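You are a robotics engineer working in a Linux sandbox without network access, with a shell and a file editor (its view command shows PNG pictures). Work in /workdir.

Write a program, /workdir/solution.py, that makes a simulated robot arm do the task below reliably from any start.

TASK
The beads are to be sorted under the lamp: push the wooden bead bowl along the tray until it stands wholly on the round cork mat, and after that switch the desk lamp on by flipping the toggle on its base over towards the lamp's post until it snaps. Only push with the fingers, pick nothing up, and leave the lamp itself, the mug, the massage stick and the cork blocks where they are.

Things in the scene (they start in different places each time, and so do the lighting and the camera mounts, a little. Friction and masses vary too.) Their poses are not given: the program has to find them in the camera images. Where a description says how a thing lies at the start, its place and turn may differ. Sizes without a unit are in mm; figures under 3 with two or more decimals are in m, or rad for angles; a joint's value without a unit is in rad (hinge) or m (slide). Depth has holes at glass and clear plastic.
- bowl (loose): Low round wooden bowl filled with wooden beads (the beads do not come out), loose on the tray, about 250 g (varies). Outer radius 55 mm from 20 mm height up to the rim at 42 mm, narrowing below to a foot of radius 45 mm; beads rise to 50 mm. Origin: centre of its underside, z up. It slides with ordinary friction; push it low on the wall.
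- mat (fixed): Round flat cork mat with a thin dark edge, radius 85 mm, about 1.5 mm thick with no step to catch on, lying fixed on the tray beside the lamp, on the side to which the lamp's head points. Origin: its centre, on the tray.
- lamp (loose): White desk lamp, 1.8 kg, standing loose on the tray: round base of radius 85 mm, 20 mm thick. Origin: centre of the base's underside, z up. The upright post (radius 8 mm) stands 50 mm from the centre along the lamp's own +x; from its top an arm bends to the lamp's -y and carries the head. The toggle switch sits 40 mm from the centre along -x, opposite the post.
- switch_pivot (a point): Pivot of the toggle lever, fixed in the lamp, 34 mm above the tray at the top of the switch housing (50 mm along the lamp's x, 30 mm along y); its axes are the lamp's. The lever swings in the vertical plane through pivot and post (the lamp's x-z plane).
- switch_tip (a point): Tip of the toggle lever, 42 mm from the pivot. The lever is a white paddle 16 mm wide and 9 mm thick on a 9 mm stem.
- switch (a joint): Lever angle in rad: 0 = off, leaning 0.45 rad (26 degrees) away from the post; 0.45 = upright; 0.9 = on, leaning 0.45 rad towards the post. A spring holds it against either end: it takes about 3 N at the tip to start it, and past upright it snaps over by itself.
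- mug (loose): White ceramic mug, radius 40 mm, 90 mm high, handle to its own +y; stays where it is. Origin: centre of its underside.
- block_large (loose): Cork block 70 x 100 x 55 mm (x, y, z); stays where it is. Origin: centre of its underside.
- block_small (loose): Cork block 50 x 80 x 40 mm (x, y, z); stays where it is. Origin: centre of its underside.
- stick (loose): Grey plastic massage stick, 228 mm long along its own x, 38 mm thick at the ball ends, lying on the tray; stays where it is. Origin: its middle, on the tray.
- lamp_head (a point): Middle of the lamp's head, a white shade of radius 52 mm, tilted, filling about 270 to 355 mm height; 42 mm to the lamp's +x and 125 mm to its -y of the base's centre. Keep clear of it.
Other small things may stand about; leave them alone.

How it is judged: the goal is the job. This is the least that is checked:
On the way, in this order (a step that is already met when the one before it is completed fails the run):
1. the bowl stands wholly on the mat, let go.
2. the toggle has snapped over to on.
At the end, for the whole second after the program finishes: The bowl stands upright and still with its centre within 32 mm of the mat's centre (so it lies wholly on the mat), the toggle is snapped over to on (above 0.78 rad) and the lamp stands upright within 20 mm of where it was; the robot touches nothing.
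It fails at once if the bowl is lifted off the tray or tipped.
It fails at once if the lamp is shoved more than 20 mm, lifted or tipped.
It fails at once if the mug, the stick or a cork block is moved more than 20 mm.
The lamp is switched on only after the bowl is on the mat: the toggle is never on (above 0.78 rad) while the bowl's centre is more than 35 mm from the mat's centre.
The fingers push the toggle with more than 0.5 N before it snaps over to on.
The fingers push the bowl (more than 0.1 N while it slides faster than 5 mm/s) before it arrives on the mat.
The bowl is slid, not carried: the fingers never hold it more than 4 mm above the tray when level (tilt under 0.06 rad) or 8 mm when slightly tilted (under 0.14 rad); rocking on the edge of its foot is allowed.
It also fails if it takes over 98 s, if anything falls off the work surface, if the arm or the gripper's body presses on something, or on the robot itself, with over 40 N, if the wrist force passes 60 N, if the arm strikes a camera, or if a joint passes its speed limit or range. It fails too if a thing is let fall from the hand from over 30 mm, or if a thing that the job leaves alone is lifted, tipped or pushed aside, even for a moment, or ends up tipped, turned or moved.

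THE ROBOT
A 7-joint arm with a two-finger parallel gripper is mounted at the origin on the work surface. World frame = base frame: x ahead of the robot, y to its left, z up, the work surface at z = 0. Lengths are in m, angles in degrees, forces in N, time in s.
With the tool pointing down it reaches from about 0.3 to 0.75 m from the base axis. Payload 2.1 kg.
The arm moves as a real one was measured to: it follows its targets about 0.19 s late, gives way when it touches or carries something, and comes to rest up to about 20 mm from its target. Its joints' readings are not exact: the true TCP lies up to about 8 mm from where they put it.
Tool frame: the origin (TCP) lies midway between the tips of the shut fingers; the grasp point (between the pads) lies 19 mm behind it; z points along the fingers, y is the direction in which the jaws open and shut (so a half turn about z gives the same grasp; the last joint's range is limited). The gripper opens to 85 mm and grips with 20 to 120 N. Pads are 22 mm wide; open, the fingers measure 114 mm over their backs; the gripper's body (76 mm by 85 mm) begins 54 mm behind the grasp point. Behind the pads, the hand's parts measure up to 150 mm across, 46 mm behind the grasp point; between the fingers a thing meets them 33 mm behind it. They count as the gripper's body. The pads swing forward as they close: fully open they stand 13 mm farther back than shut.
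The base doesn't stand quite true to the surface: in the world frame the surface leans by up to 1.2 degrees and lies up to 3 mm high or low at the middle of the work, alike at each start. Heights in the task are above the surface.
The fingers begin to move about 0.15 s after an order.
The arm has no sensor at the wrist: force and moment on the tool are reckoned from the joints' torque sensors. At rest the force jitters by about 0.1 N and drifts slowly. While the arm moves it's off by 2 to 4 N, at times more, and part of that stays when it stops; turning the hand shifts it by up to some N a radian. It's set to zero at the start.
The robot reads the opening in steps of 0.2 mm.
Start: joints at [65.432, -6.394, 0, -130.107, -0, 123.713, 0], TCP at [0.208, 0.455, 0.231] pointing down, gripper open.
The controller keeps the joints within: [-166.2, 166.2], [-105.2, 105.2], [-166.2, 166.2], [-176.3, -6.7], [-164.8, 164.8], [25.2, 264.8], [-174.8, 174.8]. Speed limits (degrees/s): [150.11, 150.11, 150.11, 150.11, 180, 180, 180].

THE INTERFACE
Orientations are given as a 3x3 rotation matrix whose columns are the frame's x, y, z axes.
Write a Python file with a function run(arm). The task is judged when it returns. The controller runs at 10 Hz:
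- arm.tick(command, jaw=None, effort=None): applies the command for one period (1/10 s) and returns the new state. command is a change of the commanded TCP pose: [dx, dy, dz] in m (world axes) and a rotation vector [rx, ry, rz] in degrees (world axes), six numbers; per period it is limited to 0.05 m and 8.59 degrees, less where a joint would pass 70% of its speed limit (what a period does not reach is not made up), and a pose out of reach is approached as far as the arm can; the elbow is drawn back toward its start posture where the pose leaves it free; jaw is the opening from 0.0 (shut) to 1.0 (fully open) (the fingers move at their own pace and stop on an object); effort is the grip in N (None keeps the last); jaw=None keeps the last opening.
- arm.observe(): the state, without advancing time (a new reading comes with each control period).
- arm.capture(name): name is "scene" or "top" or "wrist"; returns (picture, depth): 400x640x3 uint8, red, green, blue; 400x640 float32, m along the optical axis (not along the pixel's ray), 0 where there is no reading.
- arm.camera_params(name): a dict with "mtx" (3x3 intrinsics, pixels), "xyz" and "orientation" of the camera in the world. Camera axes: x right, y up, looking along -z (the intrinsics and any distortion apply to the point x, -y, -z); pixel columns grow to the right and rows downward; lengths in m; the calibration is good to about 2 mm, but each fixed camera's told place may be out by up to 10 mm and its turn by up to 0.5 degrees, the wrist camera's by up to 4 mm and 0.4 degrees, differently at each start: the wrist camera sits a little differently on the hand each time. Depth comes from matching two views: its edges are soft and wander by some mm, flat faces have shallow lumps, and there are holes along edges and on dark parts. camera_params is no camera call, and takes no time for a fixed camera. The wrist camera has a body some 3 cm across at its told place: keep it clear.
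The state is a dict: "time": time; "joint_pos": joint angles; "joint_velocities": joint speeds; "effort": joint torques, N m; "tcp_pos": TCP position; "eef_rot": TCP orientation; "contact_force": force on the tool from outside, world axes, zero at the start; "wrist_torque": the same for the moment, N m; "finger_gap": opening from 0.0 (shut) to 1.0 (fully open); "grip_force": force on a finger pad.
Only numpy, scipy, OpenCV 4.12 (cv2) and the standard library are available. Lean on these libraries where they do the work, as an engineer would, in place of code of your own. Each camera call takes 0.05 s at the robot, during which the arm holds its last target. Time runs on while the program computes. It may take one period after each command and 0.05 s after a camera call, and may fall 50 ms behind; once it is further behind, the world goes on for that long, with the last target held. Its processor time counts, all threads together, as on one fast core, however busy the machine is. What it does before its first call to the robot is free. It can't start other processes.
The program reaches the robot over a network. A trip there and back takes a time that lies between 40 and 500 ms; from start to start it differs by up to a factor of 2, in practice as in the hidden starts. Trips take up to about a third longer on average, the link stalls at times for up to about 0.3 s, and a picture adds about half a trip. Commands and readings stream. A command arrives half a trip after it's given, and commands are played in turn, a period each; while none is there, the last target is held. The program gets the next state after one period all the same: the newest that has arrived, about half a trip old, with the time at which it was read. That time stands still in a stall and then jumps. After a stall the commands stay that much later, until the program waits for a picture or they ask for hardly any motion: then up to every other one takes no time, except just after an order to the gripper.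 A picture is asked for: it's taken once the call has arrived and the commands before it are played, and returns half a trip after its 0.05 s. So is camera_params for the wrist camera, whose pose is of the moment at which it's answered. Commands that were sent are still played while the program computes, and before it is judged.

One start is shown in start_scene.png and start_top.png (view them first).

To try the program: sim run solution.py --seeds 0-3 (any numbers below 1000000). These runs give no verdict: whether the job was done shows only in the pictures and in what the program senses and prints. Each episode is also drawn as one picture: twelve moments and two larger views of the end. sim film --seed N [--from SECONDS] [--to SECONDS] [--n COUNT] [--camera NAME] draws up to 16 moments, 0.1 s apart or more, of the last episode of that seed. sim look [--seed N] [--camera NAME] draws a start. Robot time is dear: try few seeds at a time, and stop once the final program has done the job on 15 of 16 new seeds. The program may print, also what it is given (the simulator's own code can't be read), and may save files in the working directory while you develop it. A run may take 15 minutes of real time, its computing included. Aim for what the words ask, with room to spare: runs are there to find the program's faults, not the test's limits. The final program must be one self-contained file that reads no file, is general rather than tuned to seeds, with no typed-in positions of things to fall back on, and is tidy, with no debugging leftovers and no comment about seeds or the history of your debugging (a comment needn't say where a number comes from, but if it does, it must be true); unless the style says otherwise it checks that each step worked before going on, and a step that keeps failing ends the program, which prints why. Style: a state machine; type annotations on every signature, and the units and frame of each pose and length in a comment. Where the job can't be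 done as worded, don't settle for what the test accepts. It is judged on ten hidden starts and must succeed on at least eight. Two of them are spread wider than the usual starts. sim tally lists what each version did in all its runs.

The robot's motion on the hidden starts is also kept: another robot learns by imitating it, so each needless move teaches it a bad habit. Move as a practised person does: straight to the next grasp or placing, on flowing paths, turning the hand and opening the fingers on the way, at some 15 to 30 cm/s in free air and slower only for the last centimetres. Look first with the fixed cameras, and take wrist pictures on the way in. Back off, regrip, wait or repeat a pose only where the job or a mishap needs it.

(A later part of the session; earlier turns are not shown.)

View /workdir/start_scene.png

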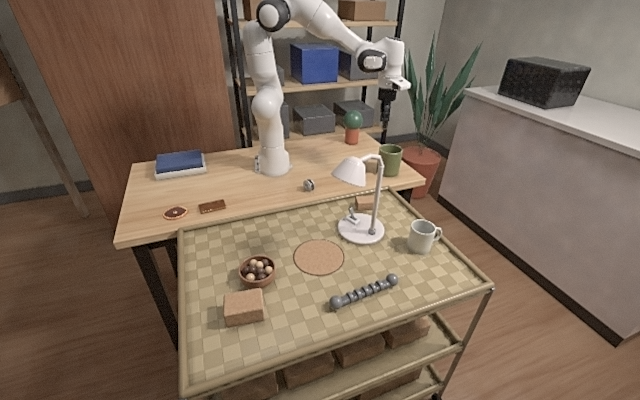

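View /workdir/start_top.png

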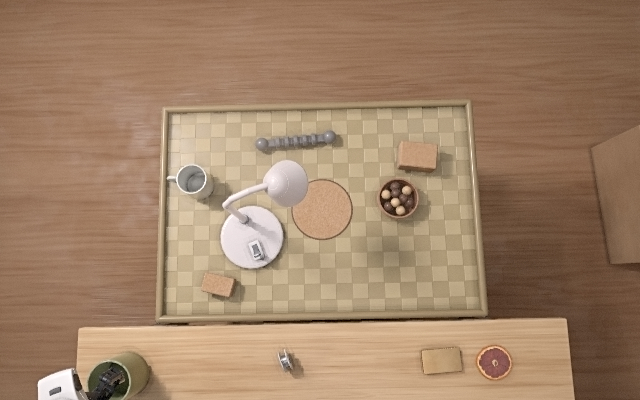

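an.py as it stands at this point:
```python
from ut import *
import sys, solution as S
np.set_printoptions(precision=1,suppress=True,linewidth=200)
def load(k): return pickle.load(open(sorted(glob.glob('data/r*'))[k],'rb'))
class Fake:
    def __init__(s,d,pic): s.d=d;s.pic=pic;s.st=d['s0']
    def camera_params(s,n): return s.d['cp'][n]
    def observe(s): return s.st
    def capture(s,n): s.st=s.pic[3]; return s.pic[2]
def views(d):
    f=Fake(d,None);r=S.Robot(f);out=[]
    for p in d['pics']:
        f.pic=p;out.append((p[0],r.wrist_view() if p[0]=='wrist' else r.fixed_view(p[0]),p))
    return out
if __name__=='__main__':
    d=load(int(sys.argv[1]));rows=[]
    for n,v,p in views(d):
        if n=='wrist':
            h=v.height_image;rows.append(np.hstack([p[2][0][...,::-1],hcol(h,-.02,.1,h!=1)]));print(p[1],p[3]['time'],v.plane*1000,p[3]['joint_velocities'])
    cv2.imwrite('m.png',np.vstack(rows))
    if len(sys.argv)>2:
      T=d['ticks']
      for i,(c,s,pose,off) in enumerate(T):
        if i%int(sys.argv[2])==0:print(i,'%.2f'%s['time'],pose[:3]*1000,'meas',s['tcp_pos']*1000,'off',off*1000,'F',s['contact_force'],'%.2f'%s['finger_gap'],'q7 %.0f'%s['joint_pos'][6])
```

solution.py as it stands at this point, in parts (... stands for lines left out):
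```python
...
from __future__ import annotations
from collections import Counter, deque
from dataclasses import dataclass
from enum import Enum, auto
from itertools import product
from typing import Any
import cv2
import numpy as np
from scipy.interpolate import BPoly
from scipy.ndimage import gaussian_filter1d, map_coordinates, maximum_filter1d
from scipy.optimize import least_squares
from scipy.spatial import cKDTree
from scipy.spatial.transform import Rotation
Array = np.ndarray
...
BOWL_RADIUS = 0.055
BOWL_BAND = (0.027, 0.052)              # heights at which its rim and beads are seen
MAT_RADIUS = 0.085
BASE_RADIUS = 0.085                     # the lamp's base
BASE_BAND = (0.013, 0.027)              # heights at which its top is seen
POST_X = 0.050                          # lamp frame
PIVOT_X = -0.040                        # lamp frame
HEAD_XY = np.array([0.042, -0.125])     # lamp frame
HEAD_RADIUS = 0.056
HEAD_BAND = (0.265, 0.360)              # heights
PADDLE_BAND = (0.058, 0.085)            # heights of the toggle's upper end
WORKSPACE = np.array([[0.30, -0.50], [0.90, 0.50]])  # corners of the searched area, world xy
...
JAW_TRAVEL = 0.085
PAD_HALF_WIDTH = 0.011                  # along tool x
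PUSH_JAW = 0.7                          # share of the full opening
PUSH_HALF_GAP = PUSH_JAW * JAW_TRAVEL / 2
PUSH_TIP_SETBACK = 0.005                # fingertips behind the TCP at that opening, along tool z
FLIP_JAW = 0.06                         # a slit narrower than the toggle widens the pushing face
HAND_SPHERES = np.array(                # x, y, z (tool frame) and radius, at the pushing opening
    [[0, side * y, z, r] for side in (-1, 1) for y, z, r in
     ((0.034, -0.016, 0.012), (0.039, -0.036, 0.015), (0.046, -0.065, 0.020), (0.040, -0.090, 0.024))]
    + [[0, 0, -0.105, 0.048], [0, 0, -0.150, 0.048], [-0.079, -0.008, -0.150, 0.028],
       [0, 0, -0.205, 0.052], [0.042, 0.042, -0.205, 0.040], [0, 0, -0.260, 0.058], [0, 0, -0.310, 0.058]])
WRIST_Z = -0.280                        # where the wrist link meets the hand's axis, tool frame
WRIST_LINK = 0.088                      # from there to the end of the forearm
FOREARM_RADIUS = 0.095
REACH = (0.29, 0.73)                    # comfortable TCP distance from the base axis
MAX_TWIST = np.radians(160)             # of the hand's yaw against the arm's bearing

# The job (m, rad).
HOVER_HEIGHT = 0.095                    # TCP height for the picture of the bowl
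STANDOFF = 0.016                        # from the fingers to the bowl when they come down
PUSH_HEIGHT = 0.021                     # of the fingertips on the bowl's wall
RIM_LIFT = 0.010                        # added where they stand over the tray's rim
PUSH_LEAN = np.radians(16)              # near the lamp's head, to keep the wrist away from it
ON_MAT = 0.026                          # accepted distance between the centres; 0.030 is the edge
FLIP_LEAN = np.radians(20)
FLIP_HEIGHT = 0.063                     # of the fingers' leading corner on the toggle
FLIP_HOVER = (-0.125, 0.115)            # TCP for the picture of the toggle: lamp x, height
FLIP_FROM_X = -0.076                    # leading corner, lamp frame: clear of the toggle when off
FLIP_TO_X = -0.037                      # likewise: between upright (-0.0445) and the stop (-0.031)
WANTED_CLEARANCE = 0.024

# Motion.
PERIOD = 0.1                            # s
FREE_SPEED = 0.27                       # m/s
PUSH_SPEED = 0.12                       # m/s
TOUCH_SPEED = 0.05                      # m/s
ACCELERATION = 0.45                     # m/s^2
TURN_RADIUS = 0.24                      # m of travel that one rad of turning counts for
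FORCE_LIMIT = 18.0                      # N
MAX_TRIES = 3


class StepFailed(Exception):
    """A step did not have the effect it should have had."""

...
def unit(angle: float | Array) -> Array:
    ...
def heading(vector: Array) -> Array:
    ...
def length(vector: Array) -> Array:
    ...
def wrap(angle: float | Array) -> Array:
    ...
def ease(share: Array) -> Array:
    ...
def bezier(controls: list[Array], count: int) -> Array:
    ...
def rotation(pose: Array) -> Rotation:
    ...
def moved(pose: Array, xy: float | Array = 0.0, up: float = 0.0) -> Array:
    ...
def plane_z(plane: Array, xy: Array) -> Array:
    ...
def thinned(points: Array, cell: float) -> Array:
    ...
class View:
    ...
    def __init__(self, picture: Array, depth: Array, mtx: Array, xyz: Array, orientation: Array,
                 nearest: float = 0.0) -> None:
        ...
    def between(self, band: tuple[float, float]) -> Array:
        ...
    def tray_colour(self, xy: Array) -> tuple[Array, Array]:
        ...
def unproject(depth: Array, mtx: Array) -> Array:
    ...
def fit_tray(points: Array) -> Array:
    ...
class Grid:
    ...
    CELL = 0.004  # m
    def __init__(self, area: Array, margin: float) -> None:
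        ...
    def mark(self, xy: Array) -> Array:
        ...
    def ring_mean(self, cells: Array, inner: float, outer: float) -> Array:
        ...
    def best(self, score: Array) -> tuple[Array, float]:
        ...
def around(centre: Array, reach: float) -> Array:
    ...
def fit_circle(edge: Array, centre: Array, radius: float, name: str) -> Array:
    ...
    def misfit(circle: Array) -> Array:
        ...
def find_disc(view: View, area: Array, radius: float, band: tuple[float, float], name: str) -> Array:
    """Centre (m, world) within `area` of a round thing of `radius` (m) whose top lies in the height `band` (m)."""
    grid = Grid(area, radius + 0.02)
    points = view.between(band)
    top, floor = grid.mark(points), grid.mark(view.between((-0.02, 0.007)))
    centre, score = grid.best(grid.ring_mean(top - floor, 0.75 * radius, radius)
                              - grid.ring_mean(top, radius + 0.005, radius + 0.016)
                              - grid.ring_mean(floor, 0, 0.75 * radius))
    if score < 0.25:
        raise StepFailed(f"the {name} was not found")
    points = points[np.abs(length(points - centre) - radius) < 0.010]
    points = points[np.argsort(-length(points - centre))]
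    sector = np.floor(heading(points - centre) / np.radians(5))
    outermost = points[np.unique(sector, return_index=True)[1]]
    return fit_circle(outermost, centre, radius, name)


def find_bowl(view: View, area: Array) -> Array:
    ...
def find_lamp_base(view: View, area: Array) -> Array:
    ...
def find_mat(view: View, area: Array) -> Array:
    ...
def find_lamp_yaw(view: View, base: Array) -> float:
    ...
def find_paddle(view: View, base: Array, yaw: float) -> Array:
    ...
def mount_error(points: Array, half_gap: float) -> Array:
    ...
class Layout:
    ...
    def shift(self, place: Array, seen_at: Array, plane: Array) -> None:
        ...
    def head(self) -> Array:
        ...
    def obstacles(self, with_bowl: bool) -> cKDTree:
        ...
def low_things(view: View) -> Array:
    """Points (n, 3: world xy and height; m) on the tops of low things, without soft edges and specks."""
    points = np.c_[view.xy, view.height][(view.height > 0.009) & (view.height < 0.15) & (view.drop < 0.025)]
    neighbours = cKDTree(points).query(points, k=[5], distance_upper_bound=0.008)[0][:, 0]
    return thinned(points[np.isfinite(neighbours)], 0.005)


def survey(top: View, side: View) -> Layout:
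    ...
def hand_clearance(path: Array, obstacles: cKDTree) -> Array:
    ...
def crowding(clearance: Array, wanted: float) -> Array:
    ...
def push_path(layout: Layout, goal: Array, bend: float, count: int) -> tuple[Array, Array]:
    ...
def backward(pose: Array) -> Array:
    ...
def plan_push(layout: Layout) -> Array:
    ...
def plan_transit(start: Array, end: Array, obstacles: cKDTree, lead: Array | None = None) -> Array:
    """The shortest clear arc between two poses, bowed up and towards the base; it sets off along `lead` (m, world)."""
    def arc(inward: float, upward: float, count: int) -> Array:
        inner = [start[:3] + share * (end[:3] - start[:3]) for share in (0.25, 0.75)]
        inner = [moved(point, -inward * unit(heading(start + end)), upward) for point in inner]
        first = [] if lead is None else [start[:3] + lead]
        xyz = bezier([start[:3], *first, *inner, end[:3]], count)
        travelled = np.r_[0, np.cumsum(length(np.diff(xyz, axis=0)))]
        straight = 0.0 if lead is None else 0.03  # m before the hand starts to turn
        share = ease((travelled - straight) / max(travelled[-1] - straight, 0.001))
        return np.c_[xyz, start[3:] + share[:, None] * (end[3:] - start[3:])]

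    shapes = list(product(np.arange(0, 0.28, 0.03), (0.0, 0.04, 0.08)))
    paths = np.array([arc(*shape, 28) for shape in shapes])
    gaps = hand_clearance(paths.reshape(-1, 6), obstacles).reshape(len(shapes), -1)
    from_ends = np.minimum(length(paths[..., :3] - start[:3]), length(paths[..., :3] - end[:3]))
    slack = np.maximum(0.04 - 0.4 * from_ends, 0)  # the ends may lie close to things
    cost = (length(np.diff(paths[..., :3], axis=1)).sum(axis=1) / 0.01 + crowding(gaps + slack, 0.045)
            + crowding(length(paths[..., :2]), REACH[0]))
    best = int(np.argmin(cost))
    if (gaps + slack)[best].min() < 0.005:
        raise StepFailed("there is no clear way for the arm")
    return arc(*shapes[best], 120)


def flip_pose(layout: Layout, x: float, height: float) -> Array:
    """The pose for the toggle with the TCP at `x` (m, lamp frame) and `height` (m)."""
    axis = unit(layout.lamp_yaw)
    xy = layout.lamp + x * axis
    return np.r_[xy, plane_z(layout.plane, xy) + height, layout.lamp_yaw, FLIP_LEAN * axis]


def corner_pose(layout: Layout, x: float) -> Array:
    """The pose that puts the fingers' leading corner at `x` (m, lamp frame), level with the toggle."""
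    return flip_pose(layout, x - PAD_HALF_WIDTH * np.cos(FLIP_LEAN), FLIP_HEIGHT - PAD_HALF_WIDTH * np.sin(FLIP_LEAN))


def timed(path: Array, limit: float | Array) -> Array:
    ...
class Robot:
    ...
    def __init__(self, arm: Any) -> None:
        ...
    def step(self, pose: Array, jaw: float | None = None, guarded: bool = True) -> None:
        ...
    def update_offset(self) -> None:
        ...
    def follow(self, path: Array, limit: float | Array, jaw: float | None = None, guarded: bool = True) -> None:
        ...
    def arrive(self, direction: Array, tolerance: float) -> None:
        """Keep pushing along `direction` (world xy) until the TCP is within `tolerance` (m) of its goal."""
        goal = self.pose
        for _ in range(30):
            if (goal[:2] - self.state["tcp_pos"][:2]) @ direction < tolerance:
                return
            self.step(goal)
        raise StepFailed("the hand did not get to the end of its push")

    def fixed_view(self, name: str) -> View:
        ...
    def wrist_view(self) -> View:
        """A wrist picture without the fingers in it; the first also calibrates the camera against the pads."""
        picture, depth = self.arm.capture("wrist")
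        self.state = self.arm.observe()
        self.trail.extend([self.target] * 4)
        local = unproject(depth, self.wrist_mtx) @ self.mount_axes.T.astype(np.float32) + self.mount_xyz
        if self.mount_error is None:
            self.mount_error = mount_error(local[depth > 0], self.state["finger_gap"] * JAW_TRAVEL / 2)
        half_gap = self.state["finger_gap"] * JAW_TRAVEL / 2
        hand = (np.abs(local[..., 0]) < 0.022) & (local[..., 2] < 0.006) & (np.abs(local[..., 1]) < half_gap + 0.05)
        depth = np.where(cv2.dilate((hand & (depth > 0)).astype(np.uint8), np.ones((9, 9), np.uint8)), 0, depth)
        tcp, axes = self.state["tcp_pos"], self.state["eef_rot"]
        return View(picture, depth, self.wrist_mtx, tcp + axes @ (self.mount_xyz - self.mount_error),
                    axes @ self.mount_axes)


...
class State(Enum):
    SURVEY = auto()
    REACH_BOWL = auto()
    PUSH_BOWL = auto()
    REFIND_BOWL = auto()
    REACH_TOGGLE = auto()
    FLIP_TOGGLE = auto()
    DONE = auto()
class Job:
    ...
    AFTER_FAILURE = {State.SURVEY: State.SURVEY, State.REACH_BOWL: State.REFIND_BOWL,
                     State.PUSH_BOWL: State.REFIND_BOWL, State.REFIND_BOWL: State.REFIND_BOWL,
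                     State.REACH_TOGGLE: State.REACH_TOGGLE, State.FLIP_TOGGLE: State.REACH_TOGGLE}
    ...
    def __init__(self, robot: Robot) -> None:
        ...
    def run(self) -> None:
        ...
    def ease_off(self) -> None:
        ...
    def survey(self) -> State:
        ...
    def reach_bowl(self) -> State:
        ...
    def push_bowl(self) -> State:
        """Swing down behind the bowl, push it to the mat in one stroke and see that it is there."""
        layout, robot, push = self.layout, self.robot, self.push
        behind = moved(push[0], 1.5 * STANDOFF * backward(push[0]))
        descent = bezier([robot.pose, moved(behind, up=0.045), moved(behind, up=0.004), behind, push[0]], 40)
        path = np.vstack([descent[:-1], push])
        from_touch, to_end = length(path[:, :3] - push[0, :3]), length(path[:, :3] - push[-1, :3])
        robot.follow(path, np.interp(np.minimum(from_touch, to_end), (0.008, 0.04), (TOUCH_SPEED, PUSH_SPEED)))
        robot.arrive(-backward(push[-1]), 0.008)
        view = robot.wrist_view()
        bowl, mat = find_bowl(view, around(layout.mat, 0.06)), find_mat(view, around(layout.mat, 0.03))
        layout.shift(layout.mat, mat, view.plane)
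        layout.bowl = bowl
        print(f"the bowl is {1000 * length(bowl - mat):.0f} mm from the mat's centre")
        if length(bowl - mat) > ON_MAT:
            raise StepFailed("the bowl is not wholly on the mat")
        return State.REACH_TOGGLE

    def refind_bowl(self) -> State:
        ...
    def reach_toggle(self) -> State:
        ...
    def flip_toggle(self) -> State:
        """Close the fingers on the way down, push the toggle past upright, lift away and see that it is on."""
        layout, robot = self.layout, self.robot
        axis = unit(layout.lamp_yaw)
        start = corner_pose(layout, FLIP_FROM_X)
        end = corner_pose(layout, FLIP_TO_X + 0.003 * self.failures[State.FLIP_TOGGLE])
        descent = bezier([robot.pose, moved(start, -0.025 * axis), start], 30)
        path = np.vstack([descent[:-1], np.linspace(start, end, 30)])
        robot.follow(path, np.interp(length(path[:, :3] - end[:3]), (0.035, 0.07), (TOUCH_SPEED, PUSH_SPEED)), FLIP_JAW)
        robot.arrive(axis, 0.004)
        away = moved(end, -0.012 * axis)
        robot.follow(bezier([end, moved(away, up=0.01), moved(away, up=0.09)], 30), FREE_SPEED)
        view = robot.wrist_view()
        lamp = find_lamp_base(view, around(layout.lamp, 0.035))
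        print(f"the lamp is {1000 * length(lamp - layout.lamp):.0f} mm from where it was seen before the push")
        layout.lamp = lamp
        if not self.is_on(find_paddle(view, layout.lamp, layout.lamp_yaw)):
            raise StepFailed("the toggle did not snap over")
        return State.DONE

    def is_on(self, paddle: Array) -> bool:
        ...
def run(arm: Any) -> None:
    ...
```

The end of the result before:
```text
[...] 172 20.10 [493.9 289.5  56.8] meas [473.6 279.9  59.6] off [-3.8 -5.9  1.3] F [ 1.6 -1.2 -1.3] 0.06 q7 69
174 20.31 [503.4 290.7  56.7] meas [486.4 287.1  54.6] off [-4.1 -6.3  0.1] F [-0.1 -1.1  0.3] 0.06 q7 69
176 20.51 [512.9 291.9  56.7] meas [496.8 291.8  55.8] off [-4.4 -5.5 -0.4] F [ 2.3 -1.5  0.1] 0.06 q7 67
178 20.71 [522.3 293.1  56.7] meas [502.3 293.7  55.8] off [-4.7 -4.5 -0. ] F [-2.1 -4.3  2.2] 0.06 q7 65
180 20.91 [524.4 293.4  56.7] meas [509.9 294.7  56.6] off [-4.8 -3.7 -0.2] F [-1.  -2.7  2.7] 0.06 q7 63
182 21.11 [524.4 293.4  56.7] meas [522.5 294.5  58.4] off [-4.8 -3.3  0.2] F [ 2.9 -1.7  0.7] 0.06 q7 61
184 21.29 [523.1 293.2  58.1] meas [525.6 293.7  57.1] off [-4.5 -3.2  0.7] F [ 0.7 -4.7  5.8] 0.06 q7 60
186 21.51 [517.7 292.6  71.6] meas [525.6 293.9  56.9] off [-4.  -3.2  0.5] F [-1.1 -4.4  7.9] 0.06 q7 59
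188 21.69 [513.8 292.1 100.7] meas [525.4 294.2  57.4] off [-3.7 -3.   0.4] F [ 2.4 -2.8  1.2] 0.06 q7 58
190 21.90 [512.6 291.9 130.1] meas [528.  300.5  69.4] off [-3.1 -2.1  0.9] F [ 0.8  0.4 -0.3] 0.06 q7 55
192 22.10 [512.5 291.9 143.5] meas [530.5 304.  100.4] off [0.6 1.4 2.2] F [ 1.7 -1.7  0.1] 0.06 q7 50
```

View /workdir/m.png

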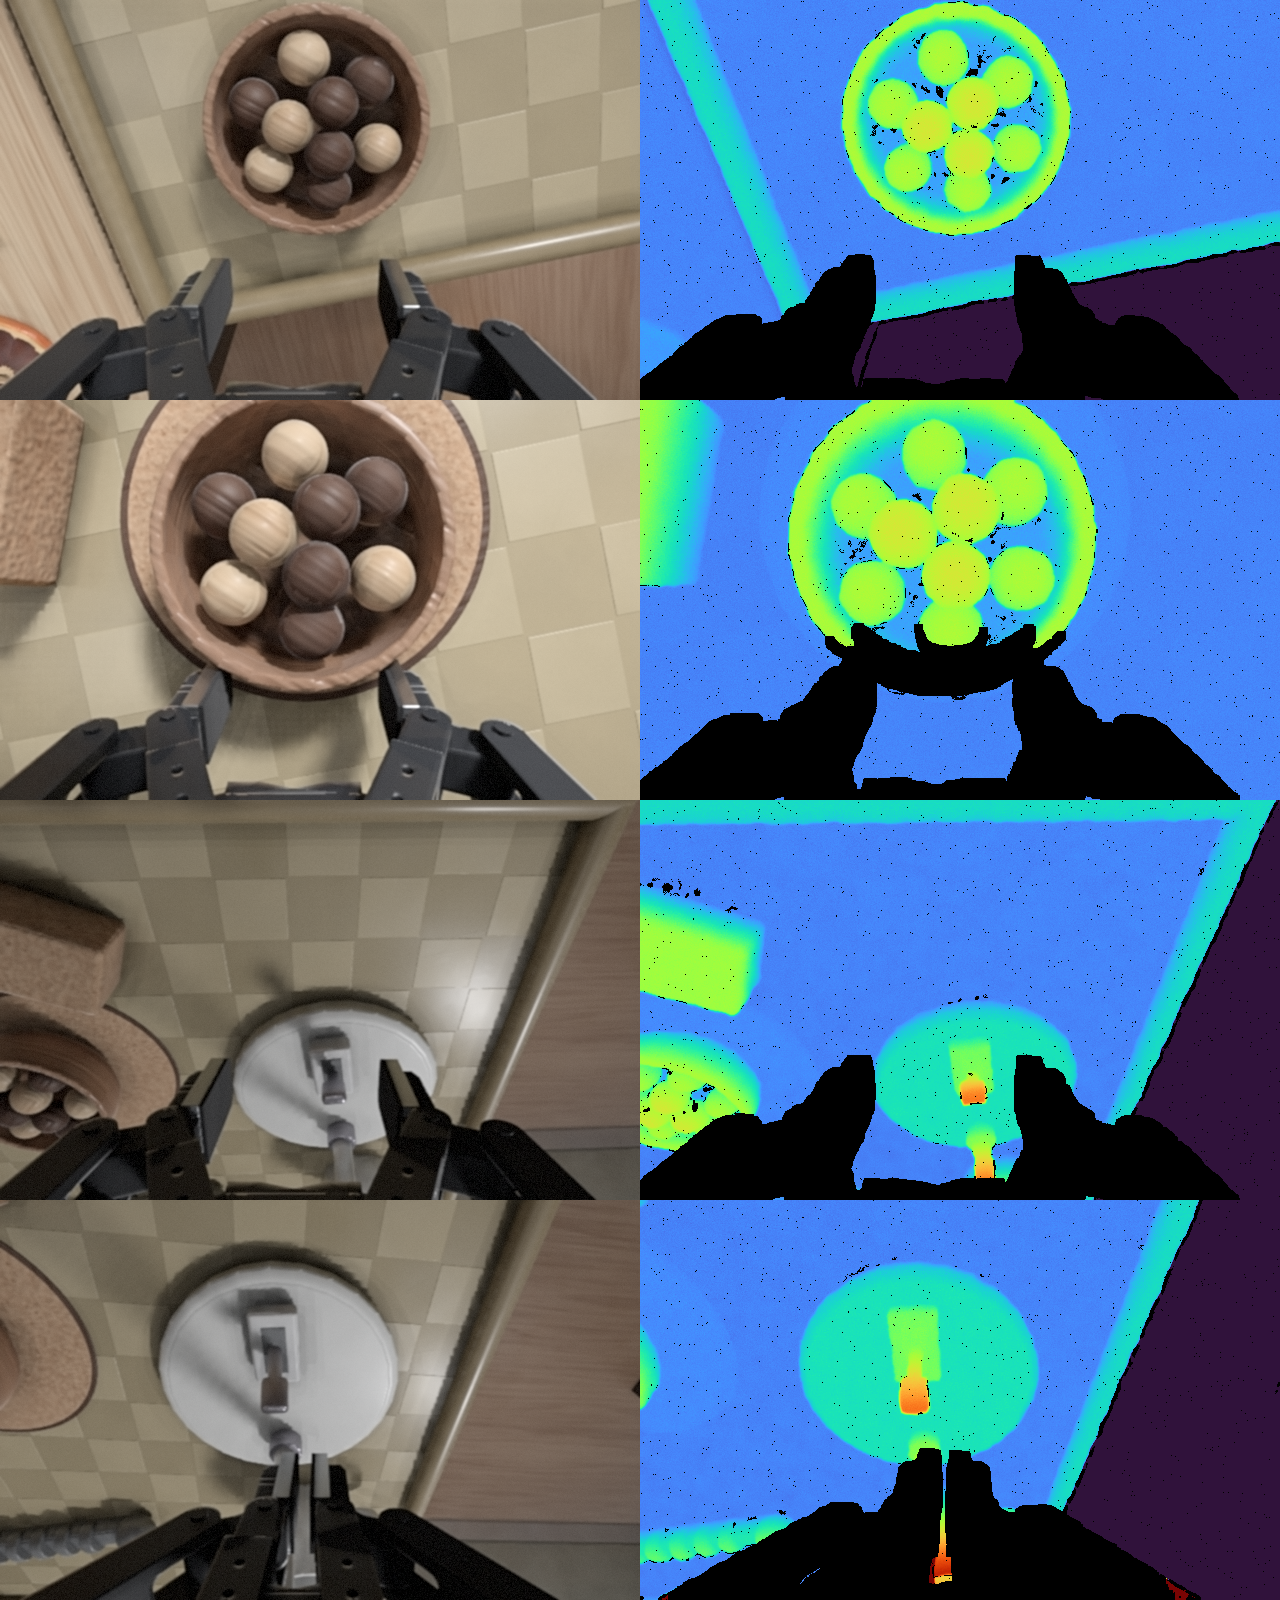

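```bash
cd /workdir; python3 -c "
from an import *
from scipy.spatial.transform import Rotation as Ro
d=load(-1)
for i,(c,s,pose,off) in enumerate(d['ticks']):
  if i%6==0:
    T=fk(s['joint_pos']);print(i,s['joint_pos'],'elbow',T[3][:3,3]*1000,'wrist',T[5][:3,3]*1000,'roterr',(Ro.from_matrix(s['eef_rot'])*S.rotation(d['ticks'][max(i-3,0)][2]).inv()).as_rotvec(degrees=True))
import pickle
d=pickle.load(open(sorted(glob.glob('data/g*'))[7],'rb'))
V=[S.View(d[n][0],d[n][1],d[n][2]['mtx'],d[n][2]['xyz'],d[n][2]['orientation']) for n in('top','scene')]
L=S.survey(*V)
for v in V:
  c=S.low_things(v);print((c[S.length(c[:,:2]-L.mat)<.08]-[*L.mat,0])*1000)
"; sim film --seed 5 --from 17 --to 23 --n 8 --camera scene
```

```text
0 [  65.4   -6.1    0.  -130.1   -0.   123.7    0. ] elbow [ 20.1  43.9 656. ] wrist [171.7 375.6 510.1] roterr [ 0. -0.  0.]
6 [  65.2   -6.3   -0.4 -130.9   -0.   123.7   -0. ] elbow [ 20.4  42.7 656.1] wrist [175.3 371.  506.2] roterr [-0.6  0.3 -0.4]
12 [  56.8  -18.7   -6.  -146.2   -2.1  125.3   -0.4] elbow [ -5.7 -24.4 658.6] wrist [212.4 255.2 489.8] roterr [-1.5  1.5  1.4]
18 [  38.3  -31.1  -10.1 -159.6   -6.5  126.8   13.4] elbow [-64.4 -69.4 645.6] wrist [232.5 117.7 469.2] roterr [-0.8  1.7  3. ]
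24 [  18.5  -32.1  -14.2 -163.2   -9.6  130.8   29.4] elbow [-88.8 -50.9 643.1] wrist [247.5  12.2 450.3] roterr [0.3 0.5 4.2]
30 [   1.6  -20.3  -18.  -157.7   -9.3  138.3   46.5] elbow [-35.3 -26.6 656.6] wrist [276.9 -86.5 426. ] roterr [-0.1 -0.4  4.1]
36 [  -9.9    1.1  -21.  -139.7    0.9  140.8   56.2] elbow [ 77.  -43.5 647.4] wrist [ 339.2 -202.5  402. ] roterr [ 0.1 -0.1  3. ]
42 [ -22.8   22.8  -17.2 -115.7    7.8  138.2   56.5] elbow [170.4 -98.1 593.8] wrist [ 403.7 -318.6  367.5] roterr [-1.7  0.2 -0.3]
48 [ -26.8   25.2  -14.5 -113.9    7.8  138.2   55.6] elbow [ 175.3 -111.7  584.9] wrist [ 402.1 -334.1  353.9] roterr [-0.8  0.6 -0.7]
54 [ -29.9   30.5  -10.6 -112.3    7.8  141.1   55.1] elbow [ 192.  -128.1  564. ] wrist [ 409.6 -335.3  311.1] roterr [0.3 1.1 0.4]
60 [ -29.9   30.3   -8.1 -113.2    6.1  142.3   58.1] elbow [ 193.3 -124.8  564.8] wrist [ 418.9 -317.6  307.5] roterr [0.1 0.8 0.8]
66 [ -26.5   27.    -5.2 -120.3    4.2  146.3   65.5] elbow [ 190.6 -103.3  577.3] wrist [ 422.  -256.5  299.4] roterr [0.3 0.7 0.6]
72 [ -21.5   23.4   -3.1 -126.4    2.4  148.5   73.8] elbow [185.4 -77.9 590.3] wrist [ 424.2 -192.7  300.4] roterr [0.5 1.1 0.6]
78 [ -17.    21.5   -0.4 -129.1    1.5  149.1   81.1] elbow [184.1 -56.9 596.7] wrist [ 432.5 -135.2  302.7] roterr [0.  1.4 1. ]
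84 [ -17.5   21.4    6.  -129.6   11.3  149.1   79.4] elbow [185.2 -49.4 597.4] wrist [440.8 -91.8 302.2] roterr [-0.9  1.4 -0.3]
90 [ -18.6   21.4   12.1 -129.9   20.3  149.1   76.1] elbow [186.  -44.4 597.8] wrist [446.  -54.9 303.6] roterr [-0.8  1.3 -0.2]
96 [ -17.4   21.8   13.  -129.9   21.3  150.    76.1] elbow [188.7 -39.5 596.6] wrist [447.6 -38.2 301.2] roterr [-0.6  0.8  0.8]
102 [ -17.3   22.1   13.  -129.9   21.5  150.3   76.1] elbow [190.2 -39.9 595.5] wrist [447.4 -38.  298.7] roterr [-0.6  0.8  0.6]
108 [ -16.6   22.3   13.  -129.6   21.7  150.5   76.1] elbow [191.6 -37.8 594.8] wrist [448.8 -32.7 298.1] roterr [-0.5  0.7  1.1]
114 [ -16.6   20.8   12.  -128.8   21.7  149.    76.1] elbow [184.7 -37.3 599.7] wrist [453.3 -41.3 313.2] roterr [-0.7 -0.2  0.4]
120 [ -16.6   12.9   11.  -128.7   21.7  141.4   76.7] elbow [148.  -27.8 622.8] wrist [451.5 -48.7 374.4] roterr [-0.3 -0.9  0.9]
126 [ -16.9    4.8    7.5 -137.7   21.1  140.8   75.5] elbow [106.4 -21.  641.1] wrist [402.3 -67.3 387.1] roterr [ 0.2  0.2 -0.7]
132 [ -21.8  -21.1    3.6 -156.7    6.4  134.1   76.7] elbow [-32.1  18.4 657.5] wrist [276.8 -89.9 440.5] roterr [1.2 0.6 1.1]
138 [ -26.5  -39.     0.3 -166.5   -0.1  127.7   75.2] elbow [-120.2   60.4  630.6] wrist [197.6 -97.  461.8] roterr [-0.2  0.  -0.7]
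144 [ -18.5  -39.     5.1 -167.7    3.8  129.2   75.3] elbow [-125.4   49.8  630.4] wrist [211.5 -47.8 453.7] roterr [-0.4  1.3  0.6]
150 [  -0.1  -33.6   10.2 -169.5    6.   144.4   63.1] elbow [-107.3   14.7  641.1] wrist [217.1  41.  421.3] roterr [-0.6  0.3 -2.9]
156 [   7.   -20.2   17.9 -165.4   -4.   160.7   50.1] elbow [-38.4  20.8 656.7] wrist [231.8 108.4 385.4] roterr [-0.2 -0.3 -3.2]
162 [   4.2    3.    26.9 -145.9  -37.4  163.3   63.6] elbow [ 87.2  43.9 644.7] wrist [315.2 189.4 359.9] roterr [0.8 0.2 1.1]
168 [   8.7    6.4   21.1 -144.1  -45.5  163.5   67.3] elbow [106.1  46.3 638.4] wrist [328.7 186.6 346.8] roterr [-1.1 -0.4  0.2]
174 [  15.4   17.1   12.5 -136.   -51.4  166.    68.8] elbow [159.   62.2 611.4] wrist [371.9 194.  308.8] roterr [-0.6  0.2 -0.8]
180 [  18.6   19.2    9.3 -132.4  -45.   166.    62.6] elbow [167.2  70.4 604.6] wrist [387.4 202.2 307.3] roterr [-0.2  0.3 -0.6]
186 [  22.1   20.4    5.4 -130.4  -41.1  166.    59. ] elbow [170.5  77.8 600.4] wrist [396.9 205.3 305.8] roterr [-0.5  0.1 -0.7]
192 [  23.6   15.4    5.5 -131.1  -30.6  163.7   50. ] elbow [146.1  72.6 615.9] wrist [388.9 215.  342. ] roterr [ 0.9 -0.5 -0.3]
[[38.1 18.7  9.4]]
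[]
picture: /workdir/pics/part_0_5.png
```

```bash
cd /workdir; cat > ed.py <<'E'
class Ed:
    def __enter__(s): s.s=open('solution.py').read(); return s.rep
    def rep(s,a,b):
        assert s.s.count(a)==1,(s.s.count(a),a)
        s.s=s.s.replace(a,b)
    def __exit__(s,t,*a):
        if t is None: open('solution.py','w').write(s.s); open('dev.py','w').write(s.s+open('suffix.py').read())
E
python3 - <<'E'
from ed import Ed
with Ed() as rep:
    rep('''    centre, score = grid.best(grid.ring_mean(top - floor, 0.75 * radius, radius)
                              - grid.ring_mean(top, radius + 0.005, radius + 0.016)
                              - grid.ring_mean(floor, 0, 0.75 * radius))
''','''    centre, score = grid.best(grid.ring_mean(top - floor, radius - 0.008, radius)
                              - grid.ring_mean(top, radius + 0.005, radius + 0.016))
''')
    rep('''    points = np.c_[view.xy, view.height][(view.height > 0.009) & (view.height < 0.15) & (view.drop < 0.025)]
''','''    standing = (view.height > 0.009) & (view.height + view.drop > 0.014) & (view.height < 0.15)
    points = np.c_[view.xy, view.height][standing & (view.drop < 0.017)]
''')
    rep('''REACH = (0.29, 0.73)                    # comfortable TCP distance from the base axis''',
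        '''REACH = (0.31, 0.73)                    # comfortable distance of the hand's upper end from the base axis''')
    rep('''            + crowding(length(paths[..., :2]), REACH[0]))''','''            + crowding(length(paths[..., :2] + WRIST_Z * paths[..., 4:]), REACH[0]))''')
    rep('''    return np.r_[xy, plane_z(layout.plane, xy) + height, layout.lamp_yaw, FLIP_LEAN * axis]
''','''    lean = np.clip((length(xy) - REACH[0]) / -WRIST_Z, 0, FLIP_LEAN)  # less where the elbow would fold up
    return np.r_[xy, plane_z(layout.plane, xy) + height, layout.lamp_yaw, lean * axis]
''')
    rep('''    return flip_pose(layout, x - PAD_HALF_WIDTH * np.cos(FLIP_LEAN), FLIP_HEIGHT - PAD_HALF_WIDTH * np.sin(FLIP_LEAN))
''','''    pose = flip_pose(layout, x - PAD_HALF_WIDTH, FLIP_HEIGHT)
    return moved(pose, up=-PAD_HALF_WIDTH * np.sin(length(pose[4:])))
''')
    rep("FLIP_LEAN = np.radians(20)","FLIP_LEAN = np.radians(17)")
    rep('''        goal = self.pose
        for _ in range(30):
            if (goal[:2] - self.state["tcp_pos"][:2]) @ direction < tolerance:
                return
            self.step(goal)
''','''        goal = self.pose
        for extra in np.r_[np.zeros(6), np.linspace(0, 0.012, 14)]:  # m
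            if (goal[:2] - self.state["tcp_pos"][:2]) @ direction < tolerance:
                return
            self.step(moved(goal, extra * direction))
''')
    rep('''        picture, depth = self.arm.capture("wrist")
        self.state = self.arm.observe()
        self.trail.extend([self.target] * 4)
''','''        for _ in range(SETTLE_PERIODS):
            self.arm.tick(np.zeros(6))
        picture, depth = self.arm.capture("wrist")
        self.state = self.arm.observe()
        self.trail.extend([self.target] * self.trail.maxlen)
''')
    rep("FORCE_LIMIT =","SETTLE_PERIODS = 3                      # for the lagging arm to reach its target before a wrist picture\nFORCE_LIMIT =")
    rep("PUSH_LEAN =","PUSH_GIVE = 0.005                       # by which the arm falls short under the bowl's friction\nPUSH_LEAN =")
    rep('''        path = np.vstack([descent[:-1], push])
''','''        path = np.vstack([descent[:-1], push, moved(push[-1], -PUSH_GIVE * backward(push[-1]))])
''')
    rep('''        robot.arrive(-backward(push[-1]), 0.008)
''','')
    rep('''        away = moved(end, -0.012 * axis)
        robot.follow(bezier([end, moved(away, up=0.01), moved(away, up=0.09)], 30), FREE_SPEED)''',
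    '''        away = moved(end, -0.03 * axis)
        robot.follow(bezier([robot.pose, moved(away, up=0.005), moved(away, up=0.095)], 30), FREE_SPEED)''')
E
OMP_NUM_THREADS=1 OPENBLAS_NUM_THREADS=1 python3 off.py | cut -c1-130; python3 -c "
from an import *
d=load(-1);L=S.Layout(**d['lay']);V=views(d)
print(S.find_bowl(V[3][1],S.around(L.mat,.06))*1000,S.find_mat(V[3][1],S.around(L.mat,.03))*1000)
for a in (10,13,17,20):
  S.FLIP_LEAN=np.radians(a);L.clutter=L.clutter[:1];print(a,1000*S.hand_clearance(np.array([S.corner_pose(L,-.03),S.moved(S.corner_pose(L,-.05),up=.09)]),L.obstacles(False)))
"; sim run dev.py --seeds 6-7
```

```text
bowl [ 0.582 -0.245] mat [ 0.651 -0.048] lamp [0.594 0.16 ] 17 goal [0. 0.] matgap 0.057 bowlgap 0.085 t [0.131 0.008 0.022 0.032]
   clr [  inf 0.057 0.04 ] minr [0.382 0.491] scene diff [ 0.009 -0.014] [ 0.009 -0.015] [ 0.009 -0.018] z0 0.016
bowl [ 0.588 -0.261] mat [ 0.541 -0.123] lamp [0.593 0.086] -14 goal [-0.  0.] matgap 0.078 bowlgap 0.071 t [0.123 0.009 0.017 0.0
   clr [0.051 0.045 0.039] minr [0.353 0.444] scene diff [ 0.002 -0.001] [ 0.004 -0.003] [ 0.002 -0.005] z0 0.016
bowl [ 0.476 -0.323] mat [0.551 0.075] lamp [0.567 0.291] 2 goal [0. 0.] matgap 0.054 bowlgap 0.040 t [0.119 0.008 0.023 0.027]
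   clr [  inf 0.029 0.045] minr [0.333 0.511] scene diff [ 0.    -0.009] [-0.004 -0.004] [-0.004 -0.005] z0 0.025940050915668075
bowl [ 0.5   -0.272] mat [0.528 0.016] lamp [0.53 0.22] -4 goal [0.012 0.   ] matgap -0.002 bowlgap 0.085 t [0.119 0.074 0.022 0.0
   clr [  inf 0.056 0.032] minr [0.35  0.429] scene diff [0.005 0.005] [0.004 0.003] [0.001 0.005] z0 0.016
bowl [ 0.625 -0.341] mat [0.508 0.086] lamp [0.526 0.287] -2 goal [ 0.01  -0.006] matgap 0.004 bowlgap 0.027 t [0.122 0.049 0.021 
   clr [0.059 0.018 0.038] minr [0.391 0.448] scene diff [-0.009  0.009] [-0.005  0.009] [-0.003  0.006] z0 0.025992811862855136
bowl [ 0.509 -0.213] mat [ 0.573 -0.098] lamp [0.546 0.098] 8 goal [0. 0.] matgap 0.057 bowlgap 0.081 t [0.117 0.009 0.019 0.024]
   clr [ inf  inf 0.04] minr [0.356 0.429] scene diff [-0.014  0.001] [-0.015  0.   ] [-0.014 -0.001] z0 0.016
bowl [ 0.516 -0.324] mat [ 0.623 -0.029] lamp [0.691 0.181] -18 goal [0. 0.] matgap 0.075 bowlgap 0.036 t [0.122 0.009 0.024 0.028
   clr [  inf 0.027 0.043] minr [0.345 0.567] scene diff [0.009 0.009] [0.007 0.006] [0.009 0.003] z0 0.025992811862855132
bowl [ 0.572 -0.324] mat [0.563 0.02 ] lamp [0.657 0.198] -23 goal [-0.  0.] matgap 0.064 bowlgap 0.039 t [0.122 0.009 0.023 0.029
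   clr [  inf 0.033 0.04 ] minr [0.373 0.519] scene diff [ 0.003 -0.006] [ 0.002 -0.006] [ 0.003 -0.007] z0 0.02597803861507113
seed 6: ran (20.94 s, 0.34 s of it while the program computed)
  peaks (forces smoothed over 0.04 s; joint_speed as a share of its limit): {'wrist_N': 14.44, 'joint_speed': 0.38}
  printed:
      shift [-4.1  3.5] dz 6.1
      shift [ 3.5 -2.3] dz 0.7
    the bowl is 4 mm from the mat's centre
      shift [6.2 1.8] dz -0.5
    the toggle's end is -19 mm from its pivot towards the post
    the lamp is 5 mm from where it was seen before the push
    the toggle's end is +12 mm from its pivot towards the post
    done: the bowl is on the mat and the lamp is on
    mount [-0.00020868 -0.00201076  0.        ]
seed 7: ran (21.17 s, 0.33 s of it while the program computed)
  peaks (forces smoothed over 0.04 s; joint_speed as a share of its limit): {'wrist_N': 5.29, 'joint_speed': 0.36}
  printed:
      shift [-6.2 -4. ] dz 9.6
      shift [4.2 2. ] dz -2.1
    the bowl is 12 mm from the mat's centre
      shift [6.7 4.5] dz -0.0
    the toggle's end is -19 mm from its pivot towards the post
    the lamp is 5 mm from where it was seen before the push
    the toggle's end is +12 mm from its pivot towards the post
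    done: the bowl is on the mat and the lamp is on
    mount [-0.00038779  0.00015992  0.        ]
seed 6 drawn, picture: /workdir/pics/film_12_6.png
seed 7 drawn, picture: /workdir/pics/film_12_7.png
2 run
Traceback (most recent call last):
  File "<string>", line 3, in <module>
    d=load(-1);L=S.Layout(**d['lay']);V=views(d)
                                        ~~~~~^^^
  File "/workdir/an.py", line 13, in views
    f.pic=p;out.append((p[0],r.wrist_view() if p[0]=='wrist' else r.fixed_view(p[0]),p))
                             ~~~~~~~~~~~~^^
  File "/workdir/solution.py", line 594, in wrist_view
    self.arm.tick(np.zeros(6))
    ^^^^^^^^^^^^^
AttributeError: 'Fake' object has no attribute 'tick'
```

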